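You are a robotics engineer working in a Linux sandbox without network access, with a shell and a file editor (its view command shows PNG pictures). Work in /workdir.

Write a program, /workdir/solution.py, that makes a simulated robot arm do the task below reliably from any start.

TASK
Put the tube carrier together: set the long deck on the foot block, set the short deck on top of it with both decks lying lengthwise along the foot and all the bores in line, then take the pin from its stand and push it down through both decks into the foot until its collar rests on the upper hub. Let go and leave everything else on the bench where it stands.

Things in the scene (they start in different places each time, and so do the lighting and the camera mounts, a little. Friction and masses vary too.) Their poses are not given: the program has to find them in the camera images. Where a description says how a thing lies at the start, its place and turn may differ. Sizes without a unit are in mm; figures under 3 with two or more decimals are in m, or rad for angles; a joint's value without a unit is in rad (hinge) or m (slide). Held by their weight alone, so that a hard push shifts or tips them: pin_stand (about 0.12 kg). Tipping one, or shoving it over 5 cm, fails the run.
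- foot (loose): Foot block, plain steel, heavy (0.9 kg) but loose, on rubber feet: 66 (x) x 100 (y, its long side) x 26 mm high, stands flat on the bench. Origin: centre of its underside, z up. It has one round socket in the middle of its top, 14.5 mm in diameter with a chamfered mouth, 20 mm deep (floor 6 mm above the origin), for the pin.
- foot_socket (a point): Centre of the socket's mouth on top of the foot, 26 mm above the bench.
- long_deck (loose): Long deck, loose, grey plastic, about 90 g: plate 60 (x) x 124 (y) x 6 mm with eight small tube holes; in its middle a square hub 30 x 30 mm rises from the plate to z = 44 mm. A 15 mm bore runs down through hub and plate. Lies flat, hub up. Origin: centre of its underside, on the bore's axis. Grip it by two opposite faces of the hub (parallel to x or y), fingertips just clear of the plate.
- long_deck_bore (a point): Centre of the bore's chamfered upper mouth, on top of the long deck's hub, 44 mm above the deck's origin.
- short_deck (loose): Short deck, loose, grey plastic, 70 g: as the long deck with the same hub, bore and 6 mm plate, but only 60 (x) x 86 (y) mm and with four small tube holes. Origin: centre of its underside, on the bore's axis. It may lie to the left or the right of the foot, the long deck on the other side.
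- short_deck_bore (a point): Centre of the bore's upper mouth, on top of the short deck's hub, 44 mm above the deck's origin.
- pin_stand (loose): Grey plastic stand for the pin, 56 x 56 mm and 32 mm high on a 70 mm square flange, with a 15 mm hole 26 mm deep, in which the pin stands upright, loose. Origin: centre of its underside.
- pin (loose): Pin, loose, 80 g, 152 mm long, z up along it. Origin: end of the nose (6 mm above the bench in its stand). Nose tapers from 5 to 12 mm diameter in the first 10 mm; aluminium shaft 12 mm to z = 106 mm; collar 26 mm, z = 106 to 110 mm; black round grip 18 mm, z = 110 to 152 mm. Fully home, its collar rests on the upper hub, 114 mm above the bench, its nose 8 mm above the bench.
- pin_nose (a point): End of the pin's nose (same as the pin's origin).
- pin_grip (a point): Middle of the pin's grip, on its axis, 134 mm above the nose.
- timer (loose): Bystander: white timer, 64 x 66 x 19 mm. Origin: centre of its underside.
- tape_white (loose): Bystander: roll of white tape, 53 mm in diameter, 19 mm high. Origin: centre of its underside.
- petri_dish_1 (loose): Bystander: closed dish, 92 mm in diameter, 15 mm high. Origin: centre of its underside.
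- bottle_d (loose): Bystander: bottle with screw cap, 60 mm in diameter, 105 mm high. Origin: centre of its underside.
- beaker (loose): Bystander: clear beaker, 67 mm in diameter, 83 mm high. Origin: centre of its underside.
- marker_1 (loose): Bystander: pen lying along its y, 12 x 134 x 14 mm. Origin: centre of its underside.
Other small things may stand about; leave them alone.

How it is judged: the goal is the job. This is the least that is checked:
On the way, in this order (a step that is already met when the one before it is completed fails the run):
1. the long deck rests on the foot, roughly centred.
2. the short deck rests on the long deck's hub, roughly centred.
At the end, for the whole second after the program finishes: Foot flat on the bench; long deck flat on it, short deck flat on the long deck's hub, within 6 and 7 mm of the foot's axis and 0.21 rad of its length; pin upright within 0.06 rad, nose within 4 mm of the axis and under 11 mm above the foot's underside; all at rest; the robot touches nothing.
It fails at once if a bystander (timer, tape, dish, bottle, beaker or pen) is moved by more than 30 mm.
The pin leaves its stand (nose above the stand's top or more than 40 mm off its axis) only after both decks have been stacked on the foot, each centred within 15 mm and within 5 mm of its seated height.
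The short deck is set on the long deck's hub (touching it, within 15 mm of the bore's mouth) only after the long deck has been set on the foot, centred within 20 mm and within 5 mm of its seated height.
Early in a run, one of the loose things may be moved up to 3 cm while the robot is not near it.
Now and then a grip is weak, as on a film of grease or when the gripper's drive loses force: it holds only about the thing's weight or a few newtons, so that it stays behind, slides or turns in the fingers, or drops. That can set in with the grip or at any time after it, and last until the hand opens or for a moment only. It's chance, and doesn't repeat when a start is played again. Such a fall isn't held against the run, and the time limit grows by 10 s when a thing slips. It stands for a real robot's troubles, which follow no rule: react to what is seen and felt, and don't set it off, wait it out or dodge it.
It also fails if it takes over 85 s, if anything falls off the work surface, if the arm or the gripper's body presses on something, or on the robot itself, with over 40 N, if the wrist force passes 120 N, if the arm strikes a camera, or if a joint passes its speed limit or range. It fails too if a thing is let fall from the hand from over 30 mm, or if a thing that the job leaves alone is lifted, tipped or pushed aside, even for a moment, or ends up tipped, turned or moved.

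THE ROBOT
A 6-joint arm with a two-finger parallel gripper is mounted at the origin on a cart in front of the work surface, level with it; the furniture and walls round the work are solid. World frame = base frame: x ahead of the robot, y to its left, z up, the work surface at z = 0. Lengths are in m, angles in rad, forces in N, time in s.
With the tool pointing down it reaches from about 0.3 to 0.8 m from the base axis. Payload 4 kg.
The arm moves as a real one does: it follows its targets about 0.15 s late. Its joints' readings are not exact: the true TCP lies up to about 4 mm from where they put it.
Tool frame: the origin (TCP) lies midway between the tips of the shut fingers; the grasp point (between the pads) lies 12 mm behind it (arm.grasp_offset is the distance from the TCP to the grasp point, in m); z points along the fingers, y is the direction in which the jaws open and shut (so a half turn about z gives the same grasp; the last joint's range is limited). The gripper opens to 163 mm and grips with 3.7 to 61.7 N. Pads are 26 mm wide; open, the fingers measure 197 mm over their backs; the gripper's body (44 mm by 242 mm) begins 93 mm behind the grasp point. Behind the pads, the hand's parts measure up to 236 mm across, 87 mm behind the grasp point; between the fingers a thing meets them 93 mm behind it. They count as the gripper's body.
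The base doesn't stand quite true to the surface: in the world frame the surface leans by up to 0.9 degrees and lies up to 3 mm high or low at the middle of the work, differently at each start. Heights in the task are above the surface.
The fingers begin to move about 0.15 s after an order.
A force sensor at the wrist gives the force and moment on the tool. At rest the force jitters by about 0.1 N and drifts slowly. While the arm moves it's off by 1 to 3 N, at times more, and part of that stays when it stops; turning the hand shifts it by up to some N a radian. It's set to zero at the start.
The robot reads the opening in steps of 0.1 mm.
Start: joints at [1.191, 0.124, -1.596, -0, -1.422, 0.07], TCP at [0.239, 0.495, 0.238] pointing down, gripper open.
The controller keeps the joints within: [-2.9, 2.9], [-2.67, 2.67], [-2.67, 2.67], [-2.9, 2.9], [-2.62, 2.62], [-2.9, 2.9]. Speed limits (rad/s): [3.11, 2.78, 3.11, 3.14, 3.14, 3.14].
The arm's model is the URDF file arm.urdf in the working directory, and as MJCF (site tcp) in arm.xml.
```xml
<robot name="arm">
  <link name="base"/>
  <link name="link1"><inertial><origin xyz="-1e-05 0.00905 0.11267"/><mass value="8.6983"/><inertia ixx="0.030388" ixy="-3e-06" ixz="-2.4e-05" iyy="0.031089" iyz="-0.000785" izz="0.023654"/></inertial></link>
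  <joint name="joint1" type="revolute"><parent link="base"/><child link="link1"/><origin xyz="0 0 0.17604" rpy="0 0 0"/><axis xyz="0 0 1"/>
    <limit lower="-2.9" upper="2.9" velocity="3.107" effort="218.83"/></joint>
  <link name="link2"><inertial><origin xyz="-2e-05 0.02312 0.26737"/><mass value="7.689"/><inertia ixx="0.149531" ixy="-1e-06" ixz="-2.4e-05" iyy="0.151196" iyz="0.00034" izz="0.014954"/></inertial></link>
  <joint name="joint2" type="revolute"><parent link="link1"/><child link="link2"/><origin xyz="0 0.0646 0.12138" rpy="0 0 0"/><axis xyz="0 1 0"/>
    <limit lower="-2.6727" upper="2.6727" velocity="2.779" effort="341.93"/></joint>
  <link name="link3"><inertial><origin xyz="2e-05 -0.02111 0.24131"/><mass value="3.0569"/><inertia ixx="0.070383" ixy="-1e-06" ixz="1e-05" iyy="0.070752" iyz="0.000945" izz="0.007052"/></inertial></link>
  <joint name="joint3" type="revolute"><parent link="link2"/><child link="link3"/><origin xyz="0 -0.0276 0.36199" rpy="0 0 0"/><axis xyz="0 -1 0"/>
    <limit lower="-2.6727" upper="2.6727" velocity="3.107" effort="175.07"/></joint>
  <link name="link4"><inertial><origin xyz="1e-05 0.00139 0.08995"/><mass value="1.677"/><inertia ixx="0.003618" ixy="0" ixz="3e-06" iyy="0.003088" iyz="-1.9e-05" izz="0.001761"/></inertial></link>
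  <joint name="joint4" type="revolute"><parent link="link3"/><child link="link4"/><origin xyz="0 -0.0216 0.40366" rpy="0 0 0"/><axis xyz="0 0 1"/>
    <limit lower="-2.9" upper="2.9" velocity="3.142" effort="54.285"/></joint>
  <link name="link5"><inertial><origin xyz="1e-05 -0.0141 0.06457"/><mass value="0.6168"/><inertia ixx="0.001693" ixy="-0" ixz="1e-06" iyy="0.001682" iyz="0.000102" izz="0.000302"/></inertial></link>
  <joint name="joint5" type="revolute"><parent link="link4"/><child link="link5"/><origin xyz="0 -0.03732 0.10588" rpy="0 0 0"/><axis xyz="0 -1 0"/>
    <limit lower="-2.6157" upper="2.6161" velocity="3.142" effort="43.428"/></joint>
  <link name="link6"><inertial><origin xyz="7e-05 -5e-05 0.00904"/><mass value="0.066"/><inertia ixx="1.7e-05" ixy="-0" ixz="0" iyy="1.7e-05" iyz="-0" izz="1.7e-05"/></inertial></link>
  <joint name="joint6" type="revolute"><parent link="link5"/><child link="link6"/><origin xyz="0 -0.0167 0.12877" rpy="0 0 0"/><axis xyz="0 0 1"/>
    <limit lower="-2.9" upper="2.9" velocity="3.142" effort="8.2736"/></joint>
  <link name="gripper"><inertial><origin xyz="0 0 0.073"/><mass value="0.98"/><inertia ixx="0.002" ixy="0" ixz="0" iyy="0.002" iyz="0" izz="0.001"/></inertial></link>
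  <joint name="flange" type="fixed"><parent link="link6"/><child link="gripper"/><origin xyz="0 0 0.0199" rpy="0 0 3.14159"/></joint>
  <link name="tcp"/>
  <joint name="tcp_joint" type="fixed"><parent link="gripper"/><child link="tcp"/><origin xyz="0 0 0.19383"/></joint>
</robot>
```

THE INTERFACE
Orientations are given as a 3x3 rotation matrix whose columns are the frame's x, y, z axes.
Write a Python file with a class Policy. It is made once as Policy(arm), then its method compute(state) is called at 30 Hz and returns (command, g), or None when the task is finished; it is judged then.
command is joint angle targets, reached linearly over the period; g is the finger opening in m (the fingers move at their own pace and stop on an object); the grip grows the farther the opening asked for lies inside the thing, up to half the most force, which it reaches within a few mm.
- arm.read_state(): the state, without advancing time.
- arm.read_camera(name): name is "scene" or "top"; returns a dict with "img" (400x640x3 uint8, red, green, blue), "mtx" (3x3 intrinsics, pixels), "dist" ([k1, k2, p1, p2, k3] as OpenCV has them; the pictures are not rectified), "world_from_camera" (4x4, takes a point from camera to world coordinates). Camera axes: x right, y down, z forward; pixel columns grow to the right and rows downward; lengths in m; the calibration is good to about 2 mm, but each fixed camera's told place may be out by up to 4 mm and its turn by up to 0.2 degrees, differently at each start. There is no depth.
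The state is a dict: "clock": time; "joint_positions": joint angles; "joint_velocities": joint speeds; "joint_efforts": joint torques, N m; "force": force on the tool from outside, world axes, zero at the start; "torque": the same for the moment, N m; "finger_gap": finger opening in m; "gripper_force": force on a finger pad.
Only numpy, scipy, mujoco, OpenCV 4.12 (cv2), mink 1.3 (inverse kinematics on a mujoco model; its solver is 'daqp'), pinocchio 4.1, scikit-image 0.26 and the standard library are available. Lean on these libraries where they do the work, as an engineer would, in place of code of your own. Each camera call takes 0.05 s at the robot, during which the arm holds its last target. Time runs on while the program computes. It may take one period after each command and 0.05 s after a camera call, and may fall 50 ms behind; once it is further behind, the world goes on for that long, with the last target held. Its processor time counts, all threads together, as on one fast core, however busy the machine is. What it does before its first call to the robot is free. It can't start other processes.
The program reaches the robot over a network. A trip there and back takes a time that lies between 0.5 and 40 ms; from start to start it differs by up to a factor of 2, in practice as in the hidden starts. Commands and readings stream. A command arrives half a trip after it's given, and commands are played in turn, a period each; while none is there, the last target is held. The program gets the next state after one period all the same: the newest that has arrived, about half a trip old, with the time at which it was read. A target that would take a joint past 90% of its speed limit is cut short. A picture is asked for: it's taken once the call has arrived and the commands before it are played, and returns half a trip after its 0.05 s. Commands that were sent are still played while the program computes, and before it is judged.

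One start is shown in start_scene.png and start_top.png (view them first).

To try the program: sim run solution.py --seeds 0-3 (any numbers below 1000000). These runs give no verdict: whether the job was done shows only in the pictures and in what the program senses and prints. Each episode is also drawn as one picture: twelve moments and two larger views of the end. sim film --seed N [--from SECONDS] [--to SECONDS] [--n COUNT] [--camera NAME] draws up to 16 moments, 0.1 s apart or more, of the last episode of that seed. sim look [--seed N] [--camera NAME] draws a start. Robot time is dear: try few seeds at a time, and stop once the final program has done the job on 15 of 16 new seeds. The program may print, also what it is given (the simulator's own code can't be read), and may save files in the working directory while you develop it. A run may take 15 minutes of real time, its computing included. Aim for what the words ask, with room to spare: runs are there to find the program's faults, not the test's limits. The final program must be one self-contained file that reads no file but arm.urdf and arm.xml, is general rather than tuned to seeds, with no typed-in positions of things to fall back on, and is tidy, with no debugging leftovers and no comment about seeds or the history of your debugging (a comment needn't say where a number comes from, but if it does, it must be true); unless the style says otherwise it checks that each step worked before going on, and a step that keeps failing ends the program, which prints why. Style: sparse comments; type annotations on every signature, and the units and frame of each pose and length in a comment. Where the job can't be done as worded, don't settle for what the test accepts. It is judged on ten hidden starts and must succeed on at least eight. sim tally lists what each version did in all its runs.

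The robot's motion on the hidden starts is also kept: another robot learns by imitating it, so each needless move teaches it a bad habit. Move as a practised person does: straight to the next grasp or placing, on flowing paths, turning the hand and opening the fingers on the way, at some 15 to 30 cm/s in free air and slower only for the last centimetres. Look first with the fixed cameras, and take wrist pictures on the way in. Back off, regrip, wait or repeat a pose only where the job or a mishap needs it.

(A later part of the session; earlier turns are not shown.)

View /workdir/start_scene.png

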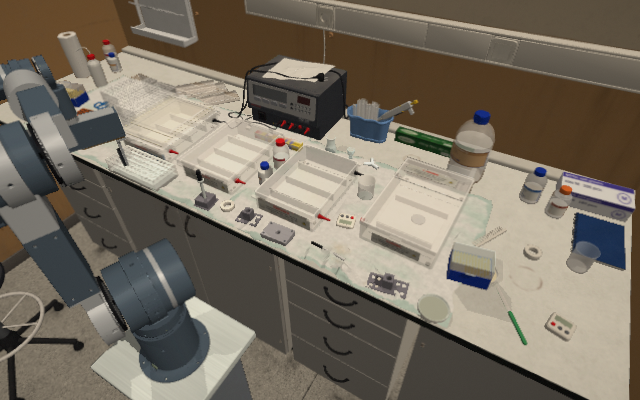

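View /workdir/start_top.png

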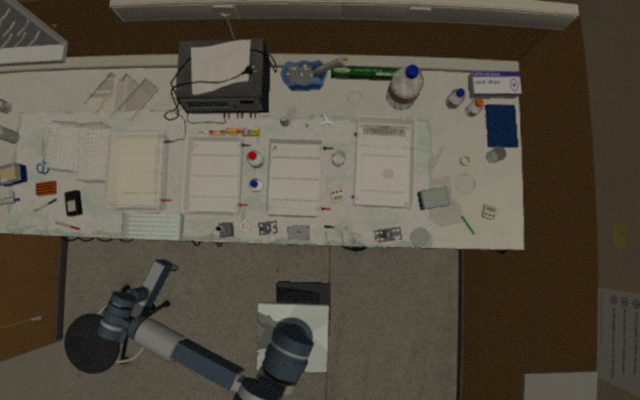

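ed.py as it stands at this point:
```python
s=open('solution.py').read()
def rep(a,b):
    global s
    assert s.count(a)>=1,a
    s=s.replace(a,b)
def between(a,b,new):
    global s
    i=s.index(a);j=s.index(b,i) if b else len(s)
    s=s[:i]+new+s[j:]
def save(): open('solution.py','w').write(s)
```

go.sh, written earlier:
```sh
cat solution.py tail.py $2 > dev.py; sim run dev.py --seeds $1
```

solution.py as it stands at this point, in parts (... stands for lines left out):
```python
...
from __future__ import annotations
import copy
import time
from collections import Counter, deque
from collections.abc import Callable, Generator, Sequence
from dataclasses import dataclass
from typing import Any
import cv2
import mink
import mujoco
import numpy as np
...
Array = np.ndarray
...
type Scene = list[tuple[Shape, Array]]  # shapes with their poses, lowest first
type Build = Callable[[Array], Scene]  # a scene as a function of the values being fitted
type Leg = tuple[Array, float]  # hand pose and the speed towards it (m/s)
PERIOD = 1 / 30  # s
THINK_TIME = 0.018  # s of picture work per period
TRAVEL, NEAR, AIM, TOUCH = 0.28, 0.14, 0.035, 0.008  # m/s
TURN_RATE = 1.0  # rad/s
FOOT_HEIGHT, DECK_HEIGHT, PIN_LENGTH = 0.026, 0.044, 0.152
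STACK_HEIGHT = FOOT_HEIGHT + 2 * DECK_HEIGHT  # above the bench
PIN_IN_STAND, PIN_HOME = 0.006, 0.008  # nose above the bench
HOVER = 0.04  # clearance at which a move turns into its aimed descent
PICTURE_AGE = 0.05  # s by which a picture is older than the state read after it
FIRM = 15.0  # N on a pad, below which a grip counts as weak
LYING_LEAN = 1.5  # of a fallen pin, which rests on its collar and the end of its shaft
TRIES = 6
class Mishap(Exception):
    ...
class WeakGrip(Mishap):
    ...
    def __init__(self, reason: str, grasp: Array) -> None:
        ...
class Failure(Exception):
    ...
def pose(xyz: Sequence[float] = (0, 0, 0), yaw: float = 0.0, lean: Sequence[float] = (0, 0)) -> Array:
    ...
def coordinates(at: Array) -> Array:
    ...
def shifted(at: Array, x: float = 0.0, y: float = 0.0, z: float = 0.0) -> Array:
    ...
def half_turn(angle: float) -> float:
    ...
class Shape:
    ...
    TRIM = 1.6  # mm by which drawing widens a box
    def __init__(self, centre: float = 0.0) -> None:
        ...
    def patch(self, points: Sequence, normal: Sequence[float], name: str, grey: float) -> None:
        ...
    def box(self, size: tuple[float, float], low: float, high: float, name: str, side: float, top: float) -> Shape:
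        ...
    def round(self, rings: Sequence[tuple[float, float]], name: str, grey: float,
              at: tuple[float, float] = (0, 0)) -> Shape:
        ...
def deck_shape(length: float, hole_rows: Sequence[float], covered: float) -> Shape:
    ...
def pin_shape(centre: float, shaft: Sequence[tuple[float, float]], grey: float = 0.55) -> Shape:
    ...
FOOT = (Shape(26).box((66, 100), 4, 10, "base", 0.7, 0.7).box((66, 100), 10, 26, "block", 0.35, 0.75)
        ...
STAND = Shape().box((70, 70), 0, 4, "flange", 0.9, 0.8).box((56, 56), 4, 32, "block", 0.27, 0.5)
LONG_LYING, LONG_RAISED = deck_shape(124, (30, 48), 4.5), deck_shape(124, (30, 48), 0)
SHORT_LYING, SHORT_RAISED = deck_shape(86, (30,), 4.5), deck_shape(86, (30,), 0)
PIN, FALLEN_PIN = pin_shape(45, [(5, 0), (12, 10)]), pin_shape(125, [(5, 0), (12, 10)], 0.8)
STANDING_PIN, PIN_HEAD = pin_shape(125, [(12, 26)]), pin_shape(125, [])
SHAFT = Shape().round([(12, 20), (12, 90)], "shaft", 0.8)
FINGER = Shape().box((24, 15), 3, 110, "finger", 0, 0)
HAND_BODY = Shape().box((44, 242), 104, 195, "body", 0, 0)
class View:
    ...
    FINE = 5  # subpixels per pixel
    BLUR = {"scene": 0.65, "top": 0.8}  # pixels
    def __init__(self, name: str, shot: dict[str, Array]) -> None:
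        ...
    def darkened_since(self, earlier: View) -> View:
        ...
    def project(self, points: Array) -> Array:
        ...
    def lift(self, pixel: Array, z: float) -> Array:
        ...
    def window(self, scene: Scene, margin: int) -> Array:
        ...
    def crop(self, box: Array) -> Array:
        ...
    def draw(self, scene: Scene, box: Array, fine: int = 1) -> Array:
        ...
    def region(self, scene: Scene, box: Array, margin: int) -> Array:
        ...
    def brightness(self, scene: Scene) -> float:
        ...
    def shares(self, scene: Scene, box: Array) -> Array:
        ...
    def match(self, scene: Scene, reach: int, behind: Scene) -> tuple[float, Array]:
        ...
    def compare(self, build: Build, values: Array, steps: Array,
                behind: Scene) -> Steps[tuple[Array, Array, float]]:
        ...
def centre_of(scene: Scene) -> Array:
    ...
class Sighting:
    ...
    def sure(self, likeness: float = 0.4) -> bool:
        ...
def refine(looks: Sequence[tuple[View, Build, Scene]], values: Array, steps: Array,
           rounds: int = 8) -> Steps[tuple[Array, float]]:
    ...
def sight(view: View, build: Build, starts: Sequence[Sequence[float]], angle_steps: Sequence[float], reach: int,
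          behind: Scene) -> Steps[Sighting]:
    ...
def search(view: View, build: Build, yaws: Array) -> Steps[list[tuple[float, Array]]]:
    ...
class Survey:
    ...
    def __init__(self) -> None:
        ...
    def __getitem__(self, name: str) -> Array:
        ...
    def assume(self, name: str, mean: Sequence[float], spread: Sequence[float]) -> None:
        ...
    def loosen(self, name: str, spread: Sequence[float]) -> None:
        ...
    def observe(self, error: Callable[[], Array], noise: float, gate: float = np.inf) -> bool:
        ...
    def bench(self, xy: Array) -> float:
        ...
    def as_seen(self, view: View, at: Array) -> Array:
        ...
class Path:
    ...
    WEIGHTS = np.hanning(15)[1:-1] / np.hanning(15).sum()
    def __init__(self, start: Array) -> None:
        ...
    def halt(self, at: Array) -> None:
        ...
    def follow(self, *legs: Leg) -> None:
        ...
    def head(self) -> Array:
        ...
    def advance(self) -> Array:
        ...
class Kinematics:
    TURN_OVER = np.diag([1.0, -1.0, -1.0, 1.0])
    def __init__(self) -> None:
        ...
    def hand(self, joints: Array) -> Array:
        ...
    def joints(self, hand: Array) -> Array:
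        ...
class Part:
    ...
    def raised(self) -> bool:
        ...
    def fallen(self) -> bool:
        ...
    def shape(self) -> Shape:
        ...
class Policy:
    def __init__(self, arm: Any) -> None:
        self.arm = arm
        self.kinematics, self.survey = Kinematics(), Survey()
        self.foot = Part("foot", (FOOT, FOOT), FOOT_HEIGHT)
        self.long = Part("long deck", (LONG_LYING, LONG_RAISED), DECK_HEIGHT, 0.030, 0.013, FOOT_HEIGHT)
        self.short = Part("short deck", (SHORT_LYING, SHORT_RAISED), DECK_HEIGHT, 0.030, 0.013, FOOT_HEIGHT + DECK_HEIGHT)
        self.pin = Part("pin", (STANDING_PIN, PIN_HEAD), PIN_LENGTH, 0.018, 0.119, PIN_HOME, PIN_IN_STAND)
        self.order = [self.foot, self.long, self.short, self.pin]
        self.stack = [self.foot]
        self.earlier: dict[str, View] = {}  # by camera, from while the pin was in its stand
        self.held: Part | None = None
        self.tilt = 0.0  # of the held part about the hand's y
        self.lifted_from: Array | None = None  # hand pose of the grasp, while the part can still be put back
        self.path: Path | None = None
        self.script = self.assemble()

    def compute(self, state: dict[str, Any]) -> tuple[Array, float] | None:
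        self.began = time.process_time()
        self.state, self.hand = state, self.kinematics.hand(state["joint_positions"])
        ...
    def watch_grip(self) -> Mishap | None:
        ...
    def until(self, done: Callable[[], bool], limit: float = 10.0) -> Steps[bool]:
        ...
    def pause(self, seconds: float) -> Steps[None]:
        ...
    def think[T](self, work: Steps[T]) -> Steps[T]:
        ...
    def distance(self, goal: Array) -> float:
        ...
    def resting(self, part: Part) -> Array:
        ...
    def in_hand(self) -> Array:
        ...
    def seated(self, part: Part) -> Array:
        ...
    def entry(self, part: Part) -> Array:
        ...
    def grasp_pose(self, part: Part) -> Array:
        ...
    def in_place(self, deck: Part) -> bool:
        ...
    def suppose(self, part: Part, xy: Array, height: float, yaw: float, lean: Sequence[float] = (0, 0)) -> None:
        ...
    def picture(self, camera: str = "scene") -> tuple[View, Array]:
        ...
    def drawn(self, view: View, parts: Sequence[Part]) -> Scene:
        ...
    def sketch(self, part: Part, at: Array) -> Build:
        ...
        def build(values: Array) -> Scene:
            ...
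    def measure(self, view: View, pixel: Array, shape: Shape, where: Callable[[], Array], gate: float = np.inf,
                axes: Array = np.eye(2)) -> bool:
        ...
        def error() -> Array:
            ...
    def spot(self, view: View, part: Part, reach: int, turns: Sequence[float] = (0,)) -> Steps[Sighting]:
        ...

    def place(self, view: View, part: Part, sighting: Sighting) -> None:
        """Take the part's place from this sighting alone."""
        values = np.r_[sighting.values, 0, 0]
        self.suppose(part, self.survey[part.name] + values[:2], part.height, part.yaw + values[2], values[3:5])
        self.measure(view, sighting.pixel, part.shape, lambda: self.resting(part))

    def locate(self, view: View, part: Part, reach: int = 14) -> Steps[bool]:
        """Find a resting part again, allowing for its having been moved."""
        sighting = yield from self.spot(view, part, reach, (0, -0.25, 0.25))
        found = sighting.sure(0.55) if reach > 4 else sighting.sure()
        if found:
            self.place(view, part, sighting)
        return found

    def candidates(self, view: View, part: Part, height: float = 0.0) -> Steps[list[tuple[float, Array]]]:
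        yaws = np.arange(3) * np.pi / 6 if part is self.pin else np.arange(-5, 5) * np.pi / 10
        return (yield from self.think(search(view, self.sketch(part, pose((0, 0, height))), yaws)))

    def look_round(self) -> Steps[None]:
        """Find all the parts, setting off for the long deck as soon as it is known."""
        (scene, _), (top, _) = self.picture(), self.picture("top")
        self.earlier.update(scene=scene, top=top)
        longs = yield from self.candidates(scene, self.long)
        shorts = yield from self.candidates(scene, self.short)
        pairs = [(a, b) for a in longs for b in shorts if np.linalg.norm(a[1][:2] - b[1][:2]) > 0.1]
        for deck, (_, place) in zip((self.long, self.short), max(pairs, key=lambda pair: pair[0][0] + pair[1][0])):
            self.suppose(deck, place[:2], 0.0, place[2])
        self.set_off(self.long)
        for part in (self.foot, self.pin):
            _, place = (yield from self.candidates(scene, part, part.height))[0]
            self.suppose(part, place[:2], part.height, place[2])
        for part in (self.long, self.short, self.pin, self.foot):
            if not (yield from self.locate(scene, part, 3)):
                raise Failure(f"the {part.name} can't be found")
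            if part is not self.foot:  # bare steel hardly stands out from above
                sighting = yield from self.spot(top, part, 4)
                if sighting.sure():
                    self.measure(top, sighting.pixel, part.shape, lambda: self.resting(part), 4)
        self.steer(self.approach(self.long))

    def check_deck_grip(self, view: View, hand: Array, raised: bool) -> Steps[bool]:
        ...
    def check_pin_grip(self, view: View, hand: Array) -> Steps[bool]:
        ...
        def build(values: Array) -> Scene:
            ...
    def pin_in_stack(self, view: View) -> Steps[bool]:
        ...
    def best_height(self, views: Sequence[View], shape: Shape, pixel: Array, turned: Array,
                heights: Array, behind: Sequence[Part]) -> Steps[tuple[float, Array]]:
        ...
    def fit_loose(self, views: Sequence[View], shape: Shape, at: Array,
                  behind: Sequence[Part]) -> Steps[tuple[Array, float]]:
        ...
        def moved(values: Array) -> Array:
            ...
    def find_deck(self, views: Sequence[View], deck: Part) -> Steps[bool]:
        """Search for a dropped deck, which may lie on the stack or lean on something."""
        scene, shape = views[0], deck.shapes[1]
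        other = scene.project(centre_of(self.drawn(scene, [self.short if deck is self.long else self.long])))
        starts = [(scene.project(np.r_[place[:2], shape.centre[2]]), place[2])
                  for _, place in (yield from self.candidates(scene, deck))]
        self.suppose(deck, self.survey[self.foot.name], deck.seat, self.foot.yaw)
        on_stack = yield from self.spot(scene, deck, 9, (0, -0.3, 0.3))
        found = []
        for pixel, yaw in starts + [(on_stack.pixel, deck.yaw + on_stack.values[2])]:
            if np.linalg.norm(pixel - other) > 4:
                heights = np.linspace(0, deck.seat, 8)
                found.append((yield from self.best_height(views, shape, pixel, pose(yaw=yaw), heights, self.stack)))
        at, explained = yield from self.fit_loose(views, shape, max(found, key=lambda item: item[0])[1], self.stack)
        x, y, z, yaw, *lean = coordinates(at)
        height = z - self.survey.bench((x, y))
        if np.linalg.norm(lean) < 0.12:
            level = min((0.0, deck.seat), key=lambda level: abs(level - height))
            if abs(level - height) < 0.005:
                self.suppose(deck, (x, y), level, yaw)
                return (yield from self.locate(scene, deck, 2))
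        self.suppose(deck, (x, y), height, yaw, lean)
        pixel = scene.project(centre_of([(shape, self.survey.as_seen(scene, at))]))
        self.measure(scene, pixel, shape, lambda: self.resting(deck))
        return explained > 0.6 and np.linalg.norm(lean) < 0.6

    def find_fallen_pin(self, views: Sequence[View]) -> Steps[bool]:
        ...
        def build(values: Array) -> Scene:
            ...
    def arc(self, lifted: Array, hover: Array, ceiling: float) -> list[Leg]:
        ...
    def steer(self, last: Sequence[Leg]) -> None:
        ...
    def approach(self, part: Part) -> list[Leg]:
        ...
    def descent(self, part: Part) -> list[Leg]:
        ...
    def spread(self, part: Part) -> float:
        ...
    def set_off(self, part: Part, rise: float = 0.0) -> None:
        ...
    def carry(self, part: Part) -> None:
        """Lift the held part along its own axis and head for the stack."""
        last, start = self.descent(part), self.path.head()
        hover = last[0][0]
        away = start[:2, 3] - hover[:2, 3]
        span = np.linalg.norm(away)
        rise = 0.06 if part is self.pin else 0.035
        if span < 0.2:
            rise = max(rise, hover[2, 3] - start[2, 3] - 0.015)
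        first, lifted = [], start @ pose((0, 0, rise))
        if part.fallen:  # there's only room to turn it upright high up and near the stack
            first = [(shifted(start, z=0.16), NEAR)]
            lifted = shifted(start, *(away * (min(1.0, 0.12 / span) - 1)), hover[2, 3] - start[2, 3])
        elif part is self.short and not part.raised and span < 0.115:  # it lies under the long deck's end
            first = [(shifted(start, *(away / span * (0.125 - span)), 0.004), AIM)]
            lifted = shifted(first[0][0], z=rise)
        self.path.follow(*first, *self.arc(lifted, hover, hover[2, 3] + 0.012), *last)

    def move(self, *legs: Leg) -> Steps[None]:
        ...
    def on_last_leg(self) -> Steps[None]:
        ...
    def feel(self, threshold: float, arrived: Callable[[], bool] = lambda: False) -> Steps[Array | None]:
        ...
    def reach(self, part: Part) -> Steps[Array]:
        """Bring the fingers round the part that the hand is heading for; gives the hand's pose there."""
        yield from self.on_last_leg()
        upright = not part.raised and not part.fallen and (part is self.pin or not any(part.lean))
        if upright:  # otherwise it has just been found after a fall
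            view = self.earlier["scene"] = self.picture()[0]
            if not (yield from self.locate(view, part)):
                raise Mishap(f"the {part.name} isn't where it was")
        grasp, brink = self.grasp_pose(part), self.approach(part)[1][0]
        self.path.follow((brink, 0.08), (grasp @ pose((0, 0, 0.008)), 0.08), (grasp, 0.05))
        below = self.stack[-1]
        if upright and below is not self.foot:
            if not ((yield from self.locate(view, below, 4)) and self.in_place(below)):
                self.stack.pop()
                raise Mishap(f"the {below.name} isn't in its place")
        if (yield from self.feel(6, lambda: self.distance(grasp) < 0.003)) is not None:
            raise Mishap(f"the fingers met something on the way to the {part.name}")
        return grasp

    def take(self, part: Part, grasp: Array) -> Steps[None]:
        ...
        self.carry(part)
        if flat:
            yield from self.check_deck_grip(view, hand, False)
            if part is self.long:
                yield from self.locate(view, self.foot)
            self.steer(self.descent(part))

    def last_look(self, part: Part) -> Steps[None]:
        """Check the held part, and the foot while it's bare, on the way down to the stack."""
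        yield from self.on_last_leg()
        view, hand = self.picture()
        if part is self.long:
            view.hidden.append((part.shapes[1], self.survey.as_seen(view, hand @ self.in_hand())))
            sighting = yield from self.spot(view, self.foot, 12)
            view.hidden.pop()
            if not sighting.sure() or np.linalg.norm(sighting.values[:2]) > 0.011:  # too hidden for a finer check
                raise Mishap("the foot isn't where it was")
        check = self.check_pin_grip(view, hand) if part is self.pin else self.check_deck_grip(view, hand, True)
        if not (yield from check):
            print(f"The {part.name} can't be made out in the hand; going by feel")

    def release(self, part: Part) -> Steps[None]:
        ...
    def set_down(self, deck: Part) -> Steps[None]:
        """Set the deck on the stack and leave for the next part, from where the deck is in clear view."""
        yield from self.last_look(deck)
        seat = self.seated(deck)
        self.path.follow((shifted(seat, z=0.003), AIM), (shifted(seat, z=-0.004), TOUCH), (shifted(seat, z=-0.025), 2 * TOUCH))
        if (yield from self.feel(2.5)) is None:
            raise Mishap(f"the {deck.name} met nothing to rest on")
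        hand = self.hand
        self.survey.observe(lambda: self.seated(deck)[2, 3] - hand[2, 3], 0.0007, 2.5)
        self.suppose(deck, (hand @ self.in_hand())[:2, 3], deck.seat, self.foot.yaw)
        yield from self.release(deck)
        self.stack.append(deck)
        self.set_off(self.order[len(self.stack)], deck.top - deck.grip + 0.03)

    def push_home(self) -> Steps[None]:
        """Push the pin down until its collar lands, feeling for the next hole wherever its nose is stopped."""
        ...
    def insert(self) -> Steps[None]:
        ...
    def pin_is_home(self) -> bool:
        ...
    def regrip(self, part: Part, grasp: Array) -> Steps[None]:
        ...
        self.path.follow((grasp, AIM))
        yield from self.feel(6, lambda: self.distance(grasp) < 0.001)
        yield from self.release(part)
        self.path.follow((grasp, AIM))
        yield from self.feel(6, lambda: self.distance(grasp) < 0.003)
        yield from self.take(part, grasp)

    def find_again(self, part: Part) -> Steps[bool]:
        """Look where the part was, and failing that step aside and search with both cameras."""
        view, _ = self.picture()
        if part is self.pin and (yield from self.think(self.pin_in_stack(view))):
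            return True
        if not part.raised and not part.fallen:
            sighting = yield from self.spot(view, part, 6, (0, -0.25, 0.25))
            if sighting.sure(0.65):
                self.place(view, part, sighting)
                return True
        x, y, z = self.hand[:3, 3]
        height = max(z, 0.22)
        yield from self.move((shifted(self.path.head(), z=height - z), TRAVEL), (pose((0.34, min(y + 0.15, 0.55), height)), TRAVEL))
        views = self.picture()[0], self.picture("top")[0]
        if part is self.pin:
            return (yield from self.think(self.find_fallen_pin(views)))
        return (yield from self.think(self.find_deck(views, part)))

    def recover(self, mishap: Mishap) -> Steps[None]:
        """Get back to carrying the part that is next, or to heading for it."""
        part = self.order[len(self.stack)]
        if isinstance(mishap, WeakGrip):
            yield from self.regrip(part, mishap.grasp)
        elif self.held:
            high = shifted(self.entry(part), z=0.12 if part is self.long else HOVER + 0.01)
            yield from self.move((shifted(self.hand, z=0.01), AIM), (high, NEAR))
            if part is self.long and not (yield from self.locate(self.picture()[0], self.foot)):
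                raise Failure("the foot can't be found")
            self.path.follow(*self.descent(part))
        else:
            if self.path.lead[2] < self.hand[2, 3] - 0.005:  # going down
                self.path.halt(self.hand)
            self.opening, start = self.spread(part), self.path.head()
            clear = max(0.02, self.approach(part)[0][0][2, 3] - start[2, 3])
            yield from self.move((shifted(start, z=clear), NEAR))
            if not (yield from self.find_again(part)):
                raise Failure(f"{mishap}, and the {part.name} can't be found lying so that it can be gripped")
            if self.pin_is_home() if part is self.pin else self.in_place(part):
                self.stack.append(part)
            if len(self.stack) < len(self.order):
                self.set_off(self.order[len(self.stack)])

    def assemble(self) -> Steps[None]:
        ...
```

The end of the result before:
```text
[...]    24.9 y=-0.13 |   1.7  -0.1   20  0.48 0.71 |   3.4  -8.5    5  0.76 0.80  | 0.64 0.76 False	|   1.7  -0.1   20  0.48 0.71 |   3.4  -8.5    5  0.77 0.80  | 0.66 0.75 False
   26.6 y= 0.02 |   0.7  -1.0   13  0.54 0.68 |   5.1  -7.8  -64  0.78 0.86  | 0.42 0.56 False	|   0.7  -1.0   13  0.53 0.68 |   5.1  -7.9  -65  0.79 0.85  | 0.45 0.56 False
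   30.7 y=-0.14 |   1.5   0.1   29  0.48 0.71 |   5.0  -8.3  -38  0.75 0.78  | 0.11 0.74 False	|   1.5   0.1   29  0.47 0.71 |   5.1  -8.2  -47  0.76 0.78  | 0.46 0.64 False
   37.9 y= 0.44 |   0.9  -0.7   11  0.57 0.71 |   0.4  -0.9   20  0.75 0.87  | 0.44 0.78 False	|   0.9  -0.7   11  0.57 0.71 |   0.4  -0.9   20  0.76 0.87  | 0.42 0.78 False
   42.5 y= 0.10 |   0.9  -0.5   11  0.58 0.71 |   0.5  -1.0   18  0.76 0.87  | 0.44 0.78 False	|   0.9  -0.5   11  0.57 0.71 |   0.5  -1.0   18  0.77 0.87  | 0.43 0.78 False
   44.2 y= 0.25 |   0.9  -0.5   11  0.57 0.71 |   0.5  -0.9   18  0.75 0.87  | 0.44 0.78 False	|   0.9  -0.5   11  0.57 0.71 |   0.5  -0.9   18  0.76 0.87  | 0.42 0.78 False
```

```bash
cd /workdir; cp keep.py solution.py; python - <<'E'
from ed import *
import re
between('    def locate(','    def candidates','''    def locate(self, view: View, part: Part, likeness: float = 0.55) -> Steps[bool]:
        """Find a resting part again, allowing for its having been moved by some centimetres."""
        sighting = yield from self.spot(view, part, 14, (0, -0.25, 0.25))
        if sighting.sure(likeness):
            self.place(view, part, sighting)
        return sighting.sure(likeness)

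    def confirm(self, view: View, part: Part) -> Steps[bool]:
        """Measure a resting part whose place is already known to a few millimetres."""
        sighting = yield from self.spot(view, part, 2)
        if sighting.sure(0.3):
            self.place(view, part, sighting)
        return sighting.sure(0.3)

''')
rep("self.locate(scene, part, 3)","self.locate(scene, part)");rep("self.locate(scene, deck, 2)","self.confirm(scene, deck)");rep("self.locate(view, below, 4)","self.confirm(view, below)")
rep('''            first = [(shifted(start, z=0.16), NEAR)]
''','''            back = -np.clip(away[0], 0.0, 0.04)  # out from under whatever overhangs the back of the work
            first = [(shifted(start, z=0.025), NEAR), (shifted(start, back, z=0.04), NEAR),
                     (shifted(start, back, z=0.16), NEAR)]
''')
between('    def find_again','    def recover','''    def find_nearby(self, view: View, part: Part) -> Steps[bool]:
        """Look for the part where it was taken, and for the pin also in the stack."""
        if part is self.pin and (yield from self.think(self.pin_in_stack(view))):
            return True
        return not part.raised and not part.fallen and (yield from self.locate(view, part, 0.65))

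    def find_again(self, part: Part) -> Steps[bool]:
        """Look from where the hand is, and failing that step aside and search with both cameras."""
        if (yield from self.find_nearby(self.picture()[0], part)):
            return True
        _, y, z = self.hand[:3, 3]
        aside = pose((0.34, min(y + 0.15, 0.55), max(z, 0.22)))
        yield from self.move((shifted(self.path.head(), z=aside[2, 3] - z), TRAVEL), (aside, TRAVEL))
        views = self.picture()[0], self.picture("top")[0]
        if part is not self.pin:
            return (yield from self.think(self.find_deck(views, part)))
        return (yield from self.find_nearby(views[0], part)) or (yield from self.think(self.find_fallen_pin(views)))

''')
rep("def last_look(self, part: Part) -> Steps[None]:","def last_look(self, part: Part) -> Steps[View]:")
rep('''going by feel")
''','''going by feel")
        return view
''')
rep("        yield from self.last_look(deck)","        view = yield from self.last_look(deck)")
rep('''deck.top - deck.grip + 0.03)
''','''deck.top - deck.grip + 0.03)
        if deck is self.short and (yield from self.locate(view, self.pin, 0.7)):  # it settles against its hole's rim
            self.steer(self.approach(self.pin))
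''')
s_=re.sub(r' *print\("(left|fallen)".*\n','',__import__('ed').s);__import__('ed').s=s_
rep('''        self.path: Path | None = None
''','''        self.path: Path | None = None
        self.opening = 0.0  # asked of the fingers
        self.state: dict[str, Any] = {}
        self.hand = pose()  # as measured
        self.began = 0.0  # processor time (s) at the start of this period
''')
save()
E
awk 'length>120{print FILENAME": "FNR}' solution.py; wc -l solution.py; sed -n '1,135p' solution.py
```

```bash
cd /workdir; sed -n '/^class Part/,/# Moving/p' solution.py
```

```bash
cd /workdir; sh go.sh 7-10 | grep -v 'obs'
```

```text
solution.py: 323
solution.py: 484
solution.py: 801
solution.py: 966
1090 solution.py
"""Stacks the two decks of the tube carrier on the foot and pins them.

Lengths are in m, angles in rad and forces in N unless noted. Poses are 4x4 matrices in the base frame as the
joint readings give it. The hand's frame is the tool frame turned over: origin at the TCP, z up, jaws along y.
"""
from __future__ import annotations

import copy
import time
from collections import Counter, deque
from collections.abc import Callable, Generator, Sequence
from dataclasses import dataclass
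from typing import Any

import cv2
import mink
import mujoco
import numpy as np

cv2.setNumThreads(1)

Array = np.ndarray
type Steps[T] = Generator[None, None, T]
type Scene = list[tuple[Shape, Array]]  # shapes with their poses, lowest first
type Build = Callable[[Array], Scene]  # a scene as a function of the values being fitted
type Leg = tuple[Array, float]  # hand pose and the speed towards it (m/s)

PERIOD = 1 / 30  # s
THINK_TIME = 0.018  # s of picture work per period
TRAVEL, NEAR, AIM, TOUCH = 0.28, 0.14, 0.035, 0.008  # m/s
TURN_RATE = 1.0  # rad/s
FOOT_HEIGHT, DECK_HEIGHT, PIN_LENGTH = 0.026, 0.044, 0.152
STACK_HEIGHT = FOOT_HEIGHT + 2 * DECK_HEIGHT  # above the bench
PIN_IN_STAND, PIN_HOME = 0.006, 0.008  # nose above the bench
HOVER = 0.04  # clearance at which a move turns into its aimed descent
PICTURE_AGE = 0.05  # s by which a picture is older than the state read after it
FIRM = 15.0  # N on a pad, below which a grip counts as weak
LYING_LEAN = 1.5  # of a fallen pin, which rests on its collar and the end of its shaft
TRIES = 6


class Mishap(Exception):
    """A step went wrong and may be tried again."""


class WeakGrip(Mishap):
    """The grip gave way while the part was still over the place where it was taken."""

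    def __init__(self, reason: str, grasp: Array) -> None:
        super().__init__(reason)
        self.grasp = grasp


class Failure(Exception):
    """The job can't go on."""


def pose(xyz: Sequence[float] = (0, 0, 0), yaw: float = 0.0, lean: Sequence[float] = (0, 0)) -> Array:
    """Pose at xyz (m), turned by yaw about z, then leaned about its own x and y (rad)."""
    result = np.eye(4)
    result[:3, :3] = cv2.Rodrigues(np.array([0, 0, yaw], float))[0] @ cv2.Rodrigues(np.array([*lean, 0], float))[0]
    result[:3, 3] = xyz
    return result


def coordinates(at: Array) -> Array:
    """The inverse of pose: x, y, z (m), yaw and the two leans (rad)."""
    up = at[2, :3]
    lean = np.array([up[1], -up[0]]) / np.sinc(np.arccos(np.clip(up[2], -1, 1)) / np.pi)
    level = at @ pose(lean=-lean)
    return np.r_[at[:3, 3], np.arctan2(level[1, 0], level[0, 0]), lean]


def shifted(at: Array, x: float = 0.0, y: float = 0.0, z: float = 0.0) -> Array:
    """The pose moved along the base axes (m)."""
    result = at.copy()
    result[:3, 3] += x, y, z
    return result


def half_turn(angle: float) -> float:
    """The angle (rad) nearest zero that differs from this one by half turns."""
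    return (angle + np.pi / 2) % np.pi - np.pi / 2


class Shape:
    """Convex painted patches, listed bottom to top. Given in mm, kept in m, in the part's own frame."""

    TRIM = 1.6  # mm by which drawing widens a box

    def __init__(self, centre: float = 0.0) -> None:
        self.centre = np.array([0, 0, centre / 1000, 1])  # the point that a picture fixes best
        self.points = np.zeros((0, 3))
        self.normals = np.zeros((0, 3))
        self.patches: list[tuple[int, int, int]] = []
        self.paints: list[tuple[str, float]] = []  # name and rough grey, the bench being 1

    def patch(self, points: Sequence, normal: Sequence[float], name: str, grey: float) -> None:
        if (name, grey) not in self.paints:
            self.paints.append((name, grey))
        self.patches.append((len(self.points), len(self.points) + len(points), self.paints.index((name, grey))))
        self.points = np.vstack([self.points, np.array(points) / 1000])
        self.normals = np.vstack([self.normals, normal])

    def box(self, size: tuple[float, float], low: float, high: float, name: str, side: float, top: float) -> Shape:
        corners = np.array([(1, -1), (1, 1), (-1, 1), (-1, -1)]) * np.subtract(size, self.TRIM) / 2
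        for i, normal in enumerate([(1, 0, 0), (0, 1, 0), (-1, 0, 0), (0, -1, 0)]):
            a, b = corners[i], corners[(i + 1) % 4]
            self.patch([(*a, low), (*b, low), (*b, high), (*a, high)], normal, f"{name} side {i % 2}", side)
        self.patch([(*corner, high) for corner in corners], (0, 0, 1), f"{name} top", top)
        return self

    def round(self, rings: Sequence[tuple[float, float]], name: str, grey: float,
              at: tuple[float, float] = (0, 0)) -> Shape:
        """A disc, cylinder or cone through rings of (diameter, height), repeated at (+-x, +-y)."""
        turn = np.linspace(0, 2 * np.pi, 12, endpoint=False)
        for x, y in sorted({(sx * at[0], sy * at[1]) for sx in (1, -1) for sy in (1, -1)}):
            points = [(x + d / 2 * np.cos(a), y + d / 2 * np.sin(a), z) for d, z in rings for a in turn]
            self.patch(points, (0, 0, len(rings) == 1), name, grey)
        return self


def deck_shape(length: float, hole_rows: Sequence[float], covered: float) -> Shape:
    """A deck with tube holes this far from its middle, less its lowest, covered part (all in mm)."""
    shape = Shape(10).box((60, length), covered, 6, "deck", 0.27, 0.5)
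    for row in hole_rows:
        shape.round([(10.5, (covered + 6) / 2)], "hole", 0.9, (15, row))
    return shape.box((30, 30), 6, 44, "deck", 0.27, 0.5).round([(15.5, 44)], "bore", 0.3)


def pin_shape(centre: float, shaft: Sequence[tuple[float, float]], grey: float = 0.55) -> Shape:
    """The pin, with as much of its shaft as the rings (diameter, height in mm) describe."""
    shape = Shape(centre).round([*shaft, (12, 106)], "shaft", grey)
    return shape.round([(26, 106), (26, 110)], "collar", 0.65).round([(18, 110), (18, 152)], "grip", 0.1)
```

```text
class Part:
    name: str
    shapes: tuple[Shape, Shape]  # on the bench or in the stand, and anywhere higher
    top: float  # above its origin
    width: float = 0.0  # between the jaws
    grip: float = 0.0  # TCP above its origin
    seat: float = 0.0  # origin above the bench when assembled
    height: float = 0.0  # origin above the bench now
    yaw: float = 0.0
    lean: Sequence[float] = (0.0, 0.0)

    @property
    def raised(self) -> bool:
        return self.height > PIN_IN_STAND

    @property
    def fallen(self) -> bool:
        return np.linalg.norm(self.lean) > 0.6

    @property
    def shape(self) -> Shape:
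        return self.shapes[self.raised]


class Policy:
    def __init__(self, arm: Any) -> None:
        self.arm = arm
        self.kinematics, self.survey = Kinematics(), Survey()
        self.foot = Part("foot", (FOOT, FOOT), FOOT_HEIGHT)
        self.long = Part("long deck", (LONG_LYING, LONG_RAISED), DECK_HEIGHT, 0.030, 0.013, FOOT_HEIGHT)
        self.short = Part("short deck", (SHORT_LYING, SHORT_RAISED), DECK_HEIGHT, 0.030, 0.013, FOOT_HEIGHT + DECK_HEIGHT)
        self.pin = Part("pin", (STANDING_PIN, PIN_HEAD), PIN_LENGTH, 0.018, 0.119, PIN_HOME, PIN_IN_STAND)
        self.order = [self.foot, self.long, self.short, self.pin]
        self.stack = [self.foot]
        self.earlier: dict[str, View] = {}  # by camera, from while the pin was in its stand
        self.held: Part | None = None
        self.tilt = 0.0  # of the held part about the hand's y
        self.lifted_from: Array | None = None  # hand pose of the grasp, while the part can still be put back
        self.path: Path | None = None
        self.opening = 0.0  # asked of the fingers
        self.state: dict[str, Any] = {}
        self.hand = pose()  # as measured
        self.began = 0.0  # processor time (s) at the start of this period
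        self.script = self.assemble()

    def compute(self, state: dict[str, Any]) -> tuple[Array, float] | None:
        self.began = time.process_time()
        self.state, self.hand = state, self.kinematics.hand(state["joint_positions"])
        if self.path is None:
            self.path, self.opening = Path(self.hand), state["finger_gap"]
            self.kinematics.commanded.update(state["joint_positions"])
        try:
            if mishap := self.watch_grip():
                self.script.throw(mishap)
            else:
                next(self.script)
            return self.kinematics.joints(self.path.advance()), self.opening
        except StopIteration:
            return None
        except Failure as failure:
            print(f"Stopped: {failure}")
            return None

    def watch_grip(self) -> Mishap | None:
        part, grasp = self.held, self.lifted_from
        if not part:
            return None
        if self.state["finger_gap"] < part.width - 0.004:
            self.held = None
            return Mishap(f"the {part.name} slipped out of the hand")
        if grasp is not None and self.distance(grasp) > 0.02:
            self.lifted_from = None
        elif grasp is not None and self.state["gripper_force"] < FIRM:
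            self.lifted_from = None
            return WeakGrip(f"the grip on the {part.name} is weak", grasp)
        return None

    # Waiting

    def until(self, done: Callable[[], bool], limit: float = 10.0) -> Steps[bool]:
        """Wait for at most limit (s); tells whether it happened."""
        end = self.state["clock"] + limit
        while not done():
            if self.state["clock"] > end:
                return False
            yield
        return True

    def pause(self, seconds: float) -> Steps[None]:
        for _ in range(round(seconds / PERIOD)):
            yield

    def think[T](self, work: Steps[T]) -> Steps[T]:
        """Spread the work over periods while the arm keeps moving."""
        try:
            while True:
                next(work)
                if time.process_time() - self.began > THINK_TIME:
                    yield
        except StopIteration as end:
            return end.value

    # Where things are

    def distance(self, goal: Array) -> float:
        return float(np.linalg.norm((self.hand - goal)[:3, 3]))

    def resting(self, part: Part) -> Array:
        """Pose of a part that isn't held."""
        xy = self.survey[part.name]
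        return pose((*xy, self.survey.bench(xy) + part.height), part.yaw, part.lean)

    def in_hand(self) -> Array:
        """Pose of the held part in the hand's frame."""
        return pose(self.survey["grip"], 0, (0, self.tilt))

    def seated(self, part: Part) -> Array:
        """Hand pose that puts the held part in its place on the foot."""
        turn = -np.sign(self.tilt) * np.pi / 2 if part.fallen else 0.0  # a hand on its side comes from the left
        return self.resting(self.foot) @ pose((0, 0, part.seat), turn) @ np.linalg.inv(self.in_hand())

    def entry(self, part: Part) -> Array:
        """Hand pose at which the held part's origin comes level with the top of the stack."""
        return shifted(self.seated(part), z=STACK_HEIGHT - PIN_HOME if part is self.pin else 0.0)

    def grasp_pose(self, part: Part) -> Array:
        """Jaws along a deck's length; on the standing pin they close the same way as they did at the stack."""
        at = self.resting(part)
        if part.fallen:
            across = pose((at @ (0, 0, 0.133, 1))[:3], part.yaw, (0, 0.3 * np.sign(part.lean[1])))
            return across @ pose((0, 0, -0.006))
        return at @ pose((0, 0, part.grip), half_turn(self.foot.yaw - part.yaw) if part is self.pin else 0)

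    def in_place(self, deck: Part) -> bool:
        return (np.linalg.norm(self.survey[deck.name] - self.survey[self.foot.name]) < 0.004
                and abs(half_turn(deck.yaw - self.foot.yaw)) < 0.12 and deck.height == deck.seat and not any(deck.lean))

    def suppose(self, part: Part, xy: Array, height: float, yaw: float, lean: Sequence[float] = (0, 0)) -> None:
        """Forget where the part was and start from this guess."""
        self.survey.assume(part.name, xy, (0.05, 0.05))
        part.height, part.yaw = height, half_turn(yaw)
        part.lean = np.multiply(lean, np.cos(part.yaw - yaw))

    # Looking

    def picture(self, camera: str = "scene") -> tuple[View, Array]:
        """A view with the hand masked out, and the hand's pose when it was taken."""
        view = View(camera, self.arm.read_camera(camera))
        after = self.arm.read_state()
        hand = self.kinematics.hand(after["joint_positions"] - PICTURE_AGE * after["joint_velocities"])
        seen = self.survey.as_seen(view, hand)
        side = after["finger_gap"] / 2 + 0.007
        view.hidden = [(FINGER, seen @ pose((0, y, 0))) for y in (side, -side)] + [(HAND_BODY, seen)]
        self.began = time.process_time()
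        return view, hand

    def drawn(self, view: View, parts: Sequence[Part]) -> Scene:
        return [(part.shape, self.survey.as_seen(view, self.resting(part))) for part in parts]

    def sketch(self, part: Part, at: Array) -> Build:
        """The part near this level pose, by shift along x and y, turn and, for the pin in its stand, two leans."""
        def build(values: Array) -> Scene:
            there = shifted(at, *values[:2]) @ pose(yaw=values[2])
            if part.shape is not STANDING_PIN:
                return [(part.shape, there)]
            return [(STAND, shifted(there, z=-PIN_IN_STAND)), (part.shape, there @ pose(lean=np.r_[values, 0, 0][3:5]))]
        return build

    def measure(self, view: View, pixel: Array, shape: Shape, where: Callable[[], Array], gate: float = np.inf,
                axes: Array = np.eye(2)) -> bool:
        """Take in that the shape, whose pose where() estimates, has its centre at this pixel along these axes."""
        def error() -> Array:
            return axes @ (view.project(centre_of([(shape, self.survey.as_seen(view, where()))])) - pixel)
        return self.survey.observe(error, 0.15 if view.name == "scene" else 0.25, gate)

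    def spot(self, view: View, part: Part, reach: int, turns: Sequence[float] = (0,)) -> Steps[Sighting]:
        """Sight a resting part within reach (pixels) of where it's thought to be."""
        at = self.survey.as_seen(view, pose(self.resting(part)[:3, 3], part.yaw))
        below = self.drawn(view, self.stack[:self.order.index(part)]) if part.raised else []
        lean = list(part.lean) if part.shape is STANDING_PIN else []
        starts, steps = [(turn, *lean) for turn in turns], [0.025] + [0.008] * len(lean)
        return (yield from self.think(sight(view, self.sketch(part, at), starts, steps, reach, below)))

    def place(self, view: View, part: Part, sighting: Sighting) -> None:
        """Take the part's place from this sighting alone."""
        values = np.r_[sighting.values, 0, 0]
        self.suppose(part, self.survey[part.name] + values[:2], part.height, part.yaw + values[2], values[3:5])
        self.measure(view, sighting.pixel, part.shape, lambda: self.resting(part))

    def locate(self, view: View, part: Part, likeness: float = 0.55) -> Steps[bool]:
        """Find a resting part again, allowing for its having been moved by some centimetres."""
        sighting = yield from self.spot(view, part, 14, (0, -0.25, 0.25))
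        if sighting.sure(likeness):
            self.place(view, part, sighting)
        return sighting.sure(likeness)

    def confirm(self, view: View, part: Part) -> Steps[bool]:
        """Measure a resting part whose place is already known to a few millimetres."""
        sighting = yield from self.spot(view, part, 2)
        if sighting.sure(0.3):
            self.place(view, part, sighting)
        return sighting.sure(0.3)

    def candidates(self, view: View, part: Part, height: float = 0.0) -> Steps[list[tuple[float, Array]]]:
        yaws = np.arange(3) * np.pi / 6 if part is self.pin else np.arange(-5, 5) * np.pi / 10
        return (yield from self.think(search(view, self.sketch(part, pose((0, 0, height))), yaws)))

    def look_round(self) -> Steps[None]:
        """Find all the parts, setting off for the long deck as soon as it is known."""
        (scene, _), (top, _) = self.picture(), self.picture("top")
        self.earlier.update(scene=scene, top=top)
        longs = yield from self.candidates(scene, self.long)
        shorts = yield from self.candidates(scene, self.short)
        pairs = [(a, b) for a in longs for b in shorts if np.linalg.norm(a[1][:2] - b[1][:2]) > 0.1]
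        for deck, (_, place) in zip((self.long, self.short), max(pairs, key=lambda pair: pair[0][0] + pair[1][0])):
            self.suppose(deck, place[:2], 0.0, place[2])
        self.set_off(self.long)
        for part in (self.foot, self.pin):
            _, place = (yield from self.candidates(scene, part, part.height))[0]
            self.suppose(part, place[:2], part.height, place[2])
        for part in (self.long, self.short, self.pin, self.foot):
            if not (yield from self.locate(scene, part)):
                raise Failure(f"the {part.name} can't be found")
            if part is not self.foot:  # bare steel hardly stands out from above
                sighting = yield from self.spot(top, part, 4)
                if sighting.sure():
                    self.measure(top, sighting.pixel, part.shape, lambda: self.resting(part), 4)
        self.steer(self.approach(self.long))

    def check_deck_grip(self, view: View, hand: Array, raised: bool) -> Steps[bool]:
        """Measure how the deck lies in the hand; once raised, it may have slid down the fingers."""
        shape, at = self.held.shapes[raised], self.survey.as_seen(view, hand @ self.in_hand())
        behind = self.drawn(view, self.stack) if raised else []
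        slide = max(np.arange(0, 0.03, 0.005) if raised else [0.0],
                    key=lambda drop: view.match([(shape, shifted(at, z=-drop))], 0, behind)[0] - 2 * drop)
        sighting = yield from self.think(sight(view, lambda values: [(shape, shifted(at, *values[:2], -slide))],
                                               [()], [], 0 if raised else 3, behind))
        if not sighting.sure():
            return False
        if self.measure(view, sighting.pixel, shape, lambda: hand @ self.in_hand(), 3.5):
            return True
        if not slide:
            return False
        print(f"The {self.held.name} has slid down in the hand")
        self.survey.loosen("grip", (0.001, 0, 0.02))
        return self.measure(view, sighting.pixel, shape, lambda: hand @ self.in_hand(), 4)

    def check_pin_grip(self, view: View, hand: Array) -> Steps[bool]:
        """Measure the line of the pin's shaft; how far along it the pin hangs hardly shows."""
        at, grip = self.survey.as_seen(view, hand @ self.in_hand()), self.pin.grip

        def build(values: Array) -> Scene:
            return [(PIN, at @ pose((values[0], 0, grip), lean=(0, values[2])) @ pose((0, 0, -grip)))]

        starts = [(tilt,) for tilt in np.linspace(-0.24, 0.24, 13)]
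        sighting = yield from self.think(sight(view, build, starts, [0.012], 0, self.drawn(view, self.stack)))
        if not sighting.sure():
            return False
        tilt = sighting.values[2]
        self.survey["grip"][:] = (self.in_hand() @ pose((0, 0, grip), lean=(0, tilt)) @ pose((0, 0, -grip)))[:3, 3]
        self.tilt += tilt
        self.survey.loosen("grip", (0.002, 0, 0))
        nose, end = view.project(np.array([at[:3, 3], at[:3, 3] + PIN_LENGTH * at[:3, 2]]))
        across = (end - nose)[::-1] * (1, -1) / np.linalg.norm(end - nose)
        return self.measure(view, sighting.pixel, PIN, lambda: hand @ self.in_hand(), axes=across[None])

    def pin_in_stack(self, view: View) -> Steps[bool]:
        """Look for the pin's head on the stack's axis and note how high it stands."""
        home = self.survey.as_seen(view, shifted(self.resting(self.foot), z=PIN_HOME))
        behind, found = self.drawn(view, self.order[:3]), []
        for rise in np.arange(0, 0.1, 0.015):
            likeness, shift = view.match([(PIN_HEAD, shifted(home, z=rise))], 3, behind)
            found.append((likeness, shifted(home, *shift[:2], rise)))
            yield
        at = max(found, key=lambda item: item[0])[1]
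        sighting = yield from sight(view, lambda values: [(PIN_HEAD, shifted(at, *values[:2]))], [()], [], 1, behind)
        low, high = (view.project(centre_of([(PIN_HEAD, shifted(home, z=rise))])) for rise in (0, 0.05))
        rise = 0.05 * (sighting.pixel - low) @ (high - low) / ((high - low) @ (high - low))
        aside = np.linalg.norm(low + (high - low) * rise / 0.05 - sighting.pixel)  # pixels
        if not sighting.sure(0.62) or rise < -0.006 or aside > 1.5 + 30 * rise:
            return False
        self.suppose(self.pin, self.survey[self.foot.name], PIN_HOME + max(rise, 0.0), self.foot.yaw)
        return True

    def best_height(self, views: Sequence[View], shape: Shape, pixel: Array, turned: Array,
                heights: Array, behind: Sequence[Part]) -> Steps[tuple[float, Array]]:
        """Likeness and pose of the shape, so turned, at the height on the first view's ray that suits all views."""
        found = []
        for height in heights:
            centre = (turned @ shape.centre)[:3]
            at = shifted(turned, *(views[0].lift(pixel, self.survey["bench"][0] + height + centre[2]) - centre))
            at = 2 * at - self.survey.as_seen(views[0], at)
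            found.append((np.mean([view.match([(shape, self.survey.as_seen(view, at))], 1,
                                              self.drawn(view, behind))[0] for view in views]), at))
            yield
        return max(found, key=lambda item: item[0])

    def fit_loose(self, views: Sequence[View], shape: Shape, at: Array,
                  behind: Sequence[Part]) -> Steps[tuple[Array, float]]:
        """The full pose of a dropped part, from all views together, and the share explained."""
        pivot, start = pose(shape.centre[:3]), coordinates(at)

        def moved(values: Array) -> Array:
            centre = (at @ shape.centre)[:3] + values[:3]
            return pose(centre, start[3] + values[3], start[4:] + values[4:]) @ np.linalg.inv(pivot)

        looks = [(view, lambda values, view=view: [(shape, self.survey.as_seen(view, moved(values)))],
                  self.drawn(view, behind)) for view in views]
        values, explained = yield from refine(looks, np.zeros(6), np.array([0.001] * 3 + [0.03] * 3), 16)
        return moved(values), explained

    def find_deck(self, views: Sequence[View], deck: Part) -> Steps[bool]:
        """Search for a dropped deck, which may lie on the stack or lean on something."""
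        scene, shape = views[0], deck.shapes[1]
        other = scene.project(centre_of(self.drawn(scene, [self.short if deck is self.long else self.long])))
        starts = [(scene.project(np.r_[place[:2], shape.centre[2]]), place[2])
                  for _, place in (yield from self.candidates(scene, deck))]
        self.suppose(deck, self.survey[self.foot.name], deck.seat, self.foot.yaw)
        on_stack = yield from self.spot(scene, deck, 9, (0, -0.3, 0.3))
        found = []
        for pixel, yaw in starts + [(on_stack.pixel, deck.yaw + on_stack.values[2])]:
            if np.linalg.norm(pixel - other) > 4:
                heights = np.linspace(0, deck.seat, 8)
                found.append((yield from self.best_height(views, shape, pixel, pose(yaw=yaw), heights, self.stack)))
        at, explained = yield from self.fit_loose(views, shape, max(found, key=lambda item: item[0])[1], self.stack)
        x, y, z, yaw, *lean = coordinates(at)
        height = z - self.survey.bench((x, y))
        if np.linalg.norm(lean) < 0.12:
            level = min((0.0, deck.seat), key=lambda level: abs(level - height))
            if abs(level - height) < 0.005:
                self.suppose(deck, (x, y), level, yaw)
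                return (yield from self.confirm(scene, deck))
        self.suppose(deck, (x, y), height, yaw, lean)
        pixel = scene.project(centre_of([(shape, self.survey.as_seen(scene, at))]))
        self.measure(scene, pixel, shape, lambda: self.resting(deck))
        return explained > 0.6 and np.linalg.norm(lean) < 0.6

    def find_fallen_pin(self, views: Sequence[View]) -> Steps[bool]:
        """Search for the pin lying on the bench, among what wasn't there before it fell."""
        views = [view.darkened_since(self.earlier[view.name]) for view in views]
        scene, shape, found = views[0], FALLEN_PIN, []

        def build(values: Array) -> Scene:
            return [(shape, pose((*values[:2], 0.014), values[2], (0, LYING_LEAN)) @ pose(-shape.centre[:3]))]

        for _, place in (yield from search(scene, build, np.arange(30) * np.pi / 15)):
            pixel, turned = scene.project(centre_of(build(place))), pose(yaw=place[2], lean=(0, LYING_LEAN))
            found.append((yield from self.best_height(views, shape, pixel, turned, np.array([0.005, 0.015, 0.025]), [])))
        likeness, at = max(found, key=lambda item: item[0])
        flipped = at @ pose((0, 0, 0.13), lean=(np.pi, 0)) @ pose((0, 0, -0.13))
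        at = min(at, flipped, key=lambda way: scene.brightness([(SHAFT, self.survey.as_seen(scene, way))]))
        at = pose(at[:3, 3], np.arctan2(at[1, 2], at[0, 2]), (0, np.arccos(at[2, 2])))
        at, explained = yield from self.fit_loose(views, shape, at, [])
        axis, height = at[:3, 2], at[2, 3] - self.survey.bench(at[:2, 3])
        lean = np.arccos(axis[2])
        if abs(lean - LYING_LEAN) < 0.15 and height + self.pin.grip * axis[2] < 0.02:
            lean, height = LYING_LEAN, 0.005
        self.suppose(self.pin, at[:2, 3], height, np.arctan2(axis[1], axis[0]), (0, lean))
        pixel = scene.project(centre_of([(shape, self.survey.as_seen(scene, at))]))
        self.measure(scene, pixel, shape, lambda: self.resting(self.pin))
        return likeness > 0.55 and explained > 0.4 and self.pin.fallen

    # Moving
```

```text
seed 7: ran (30.8 s, 0.07 s of it while the program computed)
  peaks (forces smoothed over 0.04 s; joint_speed as a share of its limit): {'wrist_N': 20.52, 'joint_speed': 0.25}
  printed:
    4.87 scene LONG_LYING [0.69 0.37 2.12] 0.93 0.86
    6.37 scene LONG_LYING [0.06 1.26] 0.93 0.83
    6.47 scene FOOT [-0.13 -0.06  0.28] 0.90 0.86
    8.93 scene FOOT [-2.19 -1.15  7.13] 0.73 0.80
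    8.99 scene LONG_RAISED [-2.16  3.34] 0.58 0.71
    12.05 scene SHORT_LYING [22.94  8.19 -3.39] 0.87 0.85
    12.12 scene LONG_RAISED [ 0.24 -0.56 -6.22] 0.88 0.81
       PLACE long deck [ 0.64 -0.19] -0.006
    13.68 scene SHORT_LYING [0.6  0.43] 0.85 0.78
    15.68 scene SHORT_RAISED [1.19 0.6 ] 0.72 0.84
    17.51 scene STANDING_PIN [  0.49   0.63  -8.33 -53.19   3.71] 0.83 0.85
    20.23 scene STANDING_PIN [  0.02   0.14   5.83 -51.24   1.36] 0.85 0.87
    20.30 scene SHORT_RAISED [-0.82 -0.73 -0.83] 0.59 0.86
       PLACE short deck [-0.69 -0.73] -0.001
    24.70 scene PIN [ 3.82 -0.   48.  ] 0.61 0.70
    29.49 scene PIN_HEAD [2.46 1.47] 0.81 0.85
    The carrier is assembled
    weak at None
    END 29.5 bench [ 1.49  0.64 11.74]
    data/r_-0.2615_-0.6201.pkl
seed 8: ran (3.14 s)
  peaks (forces smoothed over 0.04 s; joint_speed as a share of its limit): {'wrist_N': 1.71, 'joint_speed': 0.18}
  printed:
    Stopped: the foot can't be found
    weak at None
    END 1.8 bench [ 0.48 -0.07  1.58]
    data/r_-0.2513_-0.5928.pkl
seed 9: ran (29.35 s, 0.06 s of it while the program computed)
  peaks (forces smoothed over 0.04 s; joint_speed as a share of its limit): {'wrist_N': 16.34, 'joint_speed': 0.19}
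  printed:
    3.19 scene LONG_LYING [-13.13  19.92   3.44] 0.73 0.71
    4.82 scene LONG_LYING [-1.22  3.29] 0.61 0.52
    4.92 scene FOOT [-0.02 -0.03 -0.32] 0.76 0.84
    6.67 scene FOOT [ 4.59  2.36 15.51] 0.79 0.91
    6.77 scene LONG_RAISED [-0.29  4.62] 0.62 0.66
    10.39 scene SHORT_LYING [-0.14 -0.26 -4.53] 0.92 0.85
    10.46 scene LONG_RAISED [-1.48 -0.81  1.18] 0.84 0.84
       PLACE long deck [-1.08 -0.59] 0.001
    11.84 scene SHORT_LYING [ 0.68 -1.25] 0.93 0.84
    14.03 scene SHORT_RAISED [ 1.13 -0.3 ] 0.73 0.75
    15.79 scene STANDING_PIN [ -0.31   0.1  -20.33  -9.26  28.22] 0.70 0.77
    18.77 scene STANDING_PIN [  0.08   0.15  22.33 -35.58  46.89] 0.88 0.81
    18.91 scene SHORT_RAISED [-0.28  0.12 -6.69] 0.47 0.78
       PLACE short deck [-0.1   0.14] -0.007
    23.47 scene PIN [ 3.31 -0.   13.98] 0.74 0.82
    28.05 scene PIN_HEAD [3.1  2.06] 0.75 0.71
    The carrier is assembled
    weak at None
    END 28.1 bench [ 0.67 -2.11 -4.12]
    data/r_-0.2324_-0.5757.pkl
seed 10: ran (2.98 s)
  peaks (forces smoothed over 0.04 s; joint_speed as a share of its limit): {'wrist_N': 1.76, 'joint_speed': 0.19}
  printed:
    Stopped: the foot can't be found
    weak at None
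    END 1.7 bench [ 1.05 -0.34  6.63]
    data/r_-0.2433_-0.5991.pkl
seed 7 drawn, picture: /workdir/pics/film_24_7.png
seed 8 drawn, picture: /workdir/pics/film_24_8.png
seed 9 drawn, picture: /workdir/pics/film_24_9.png
seed 10 drawn, picture: /workdir/pics/film_24_10.png
4 run
```

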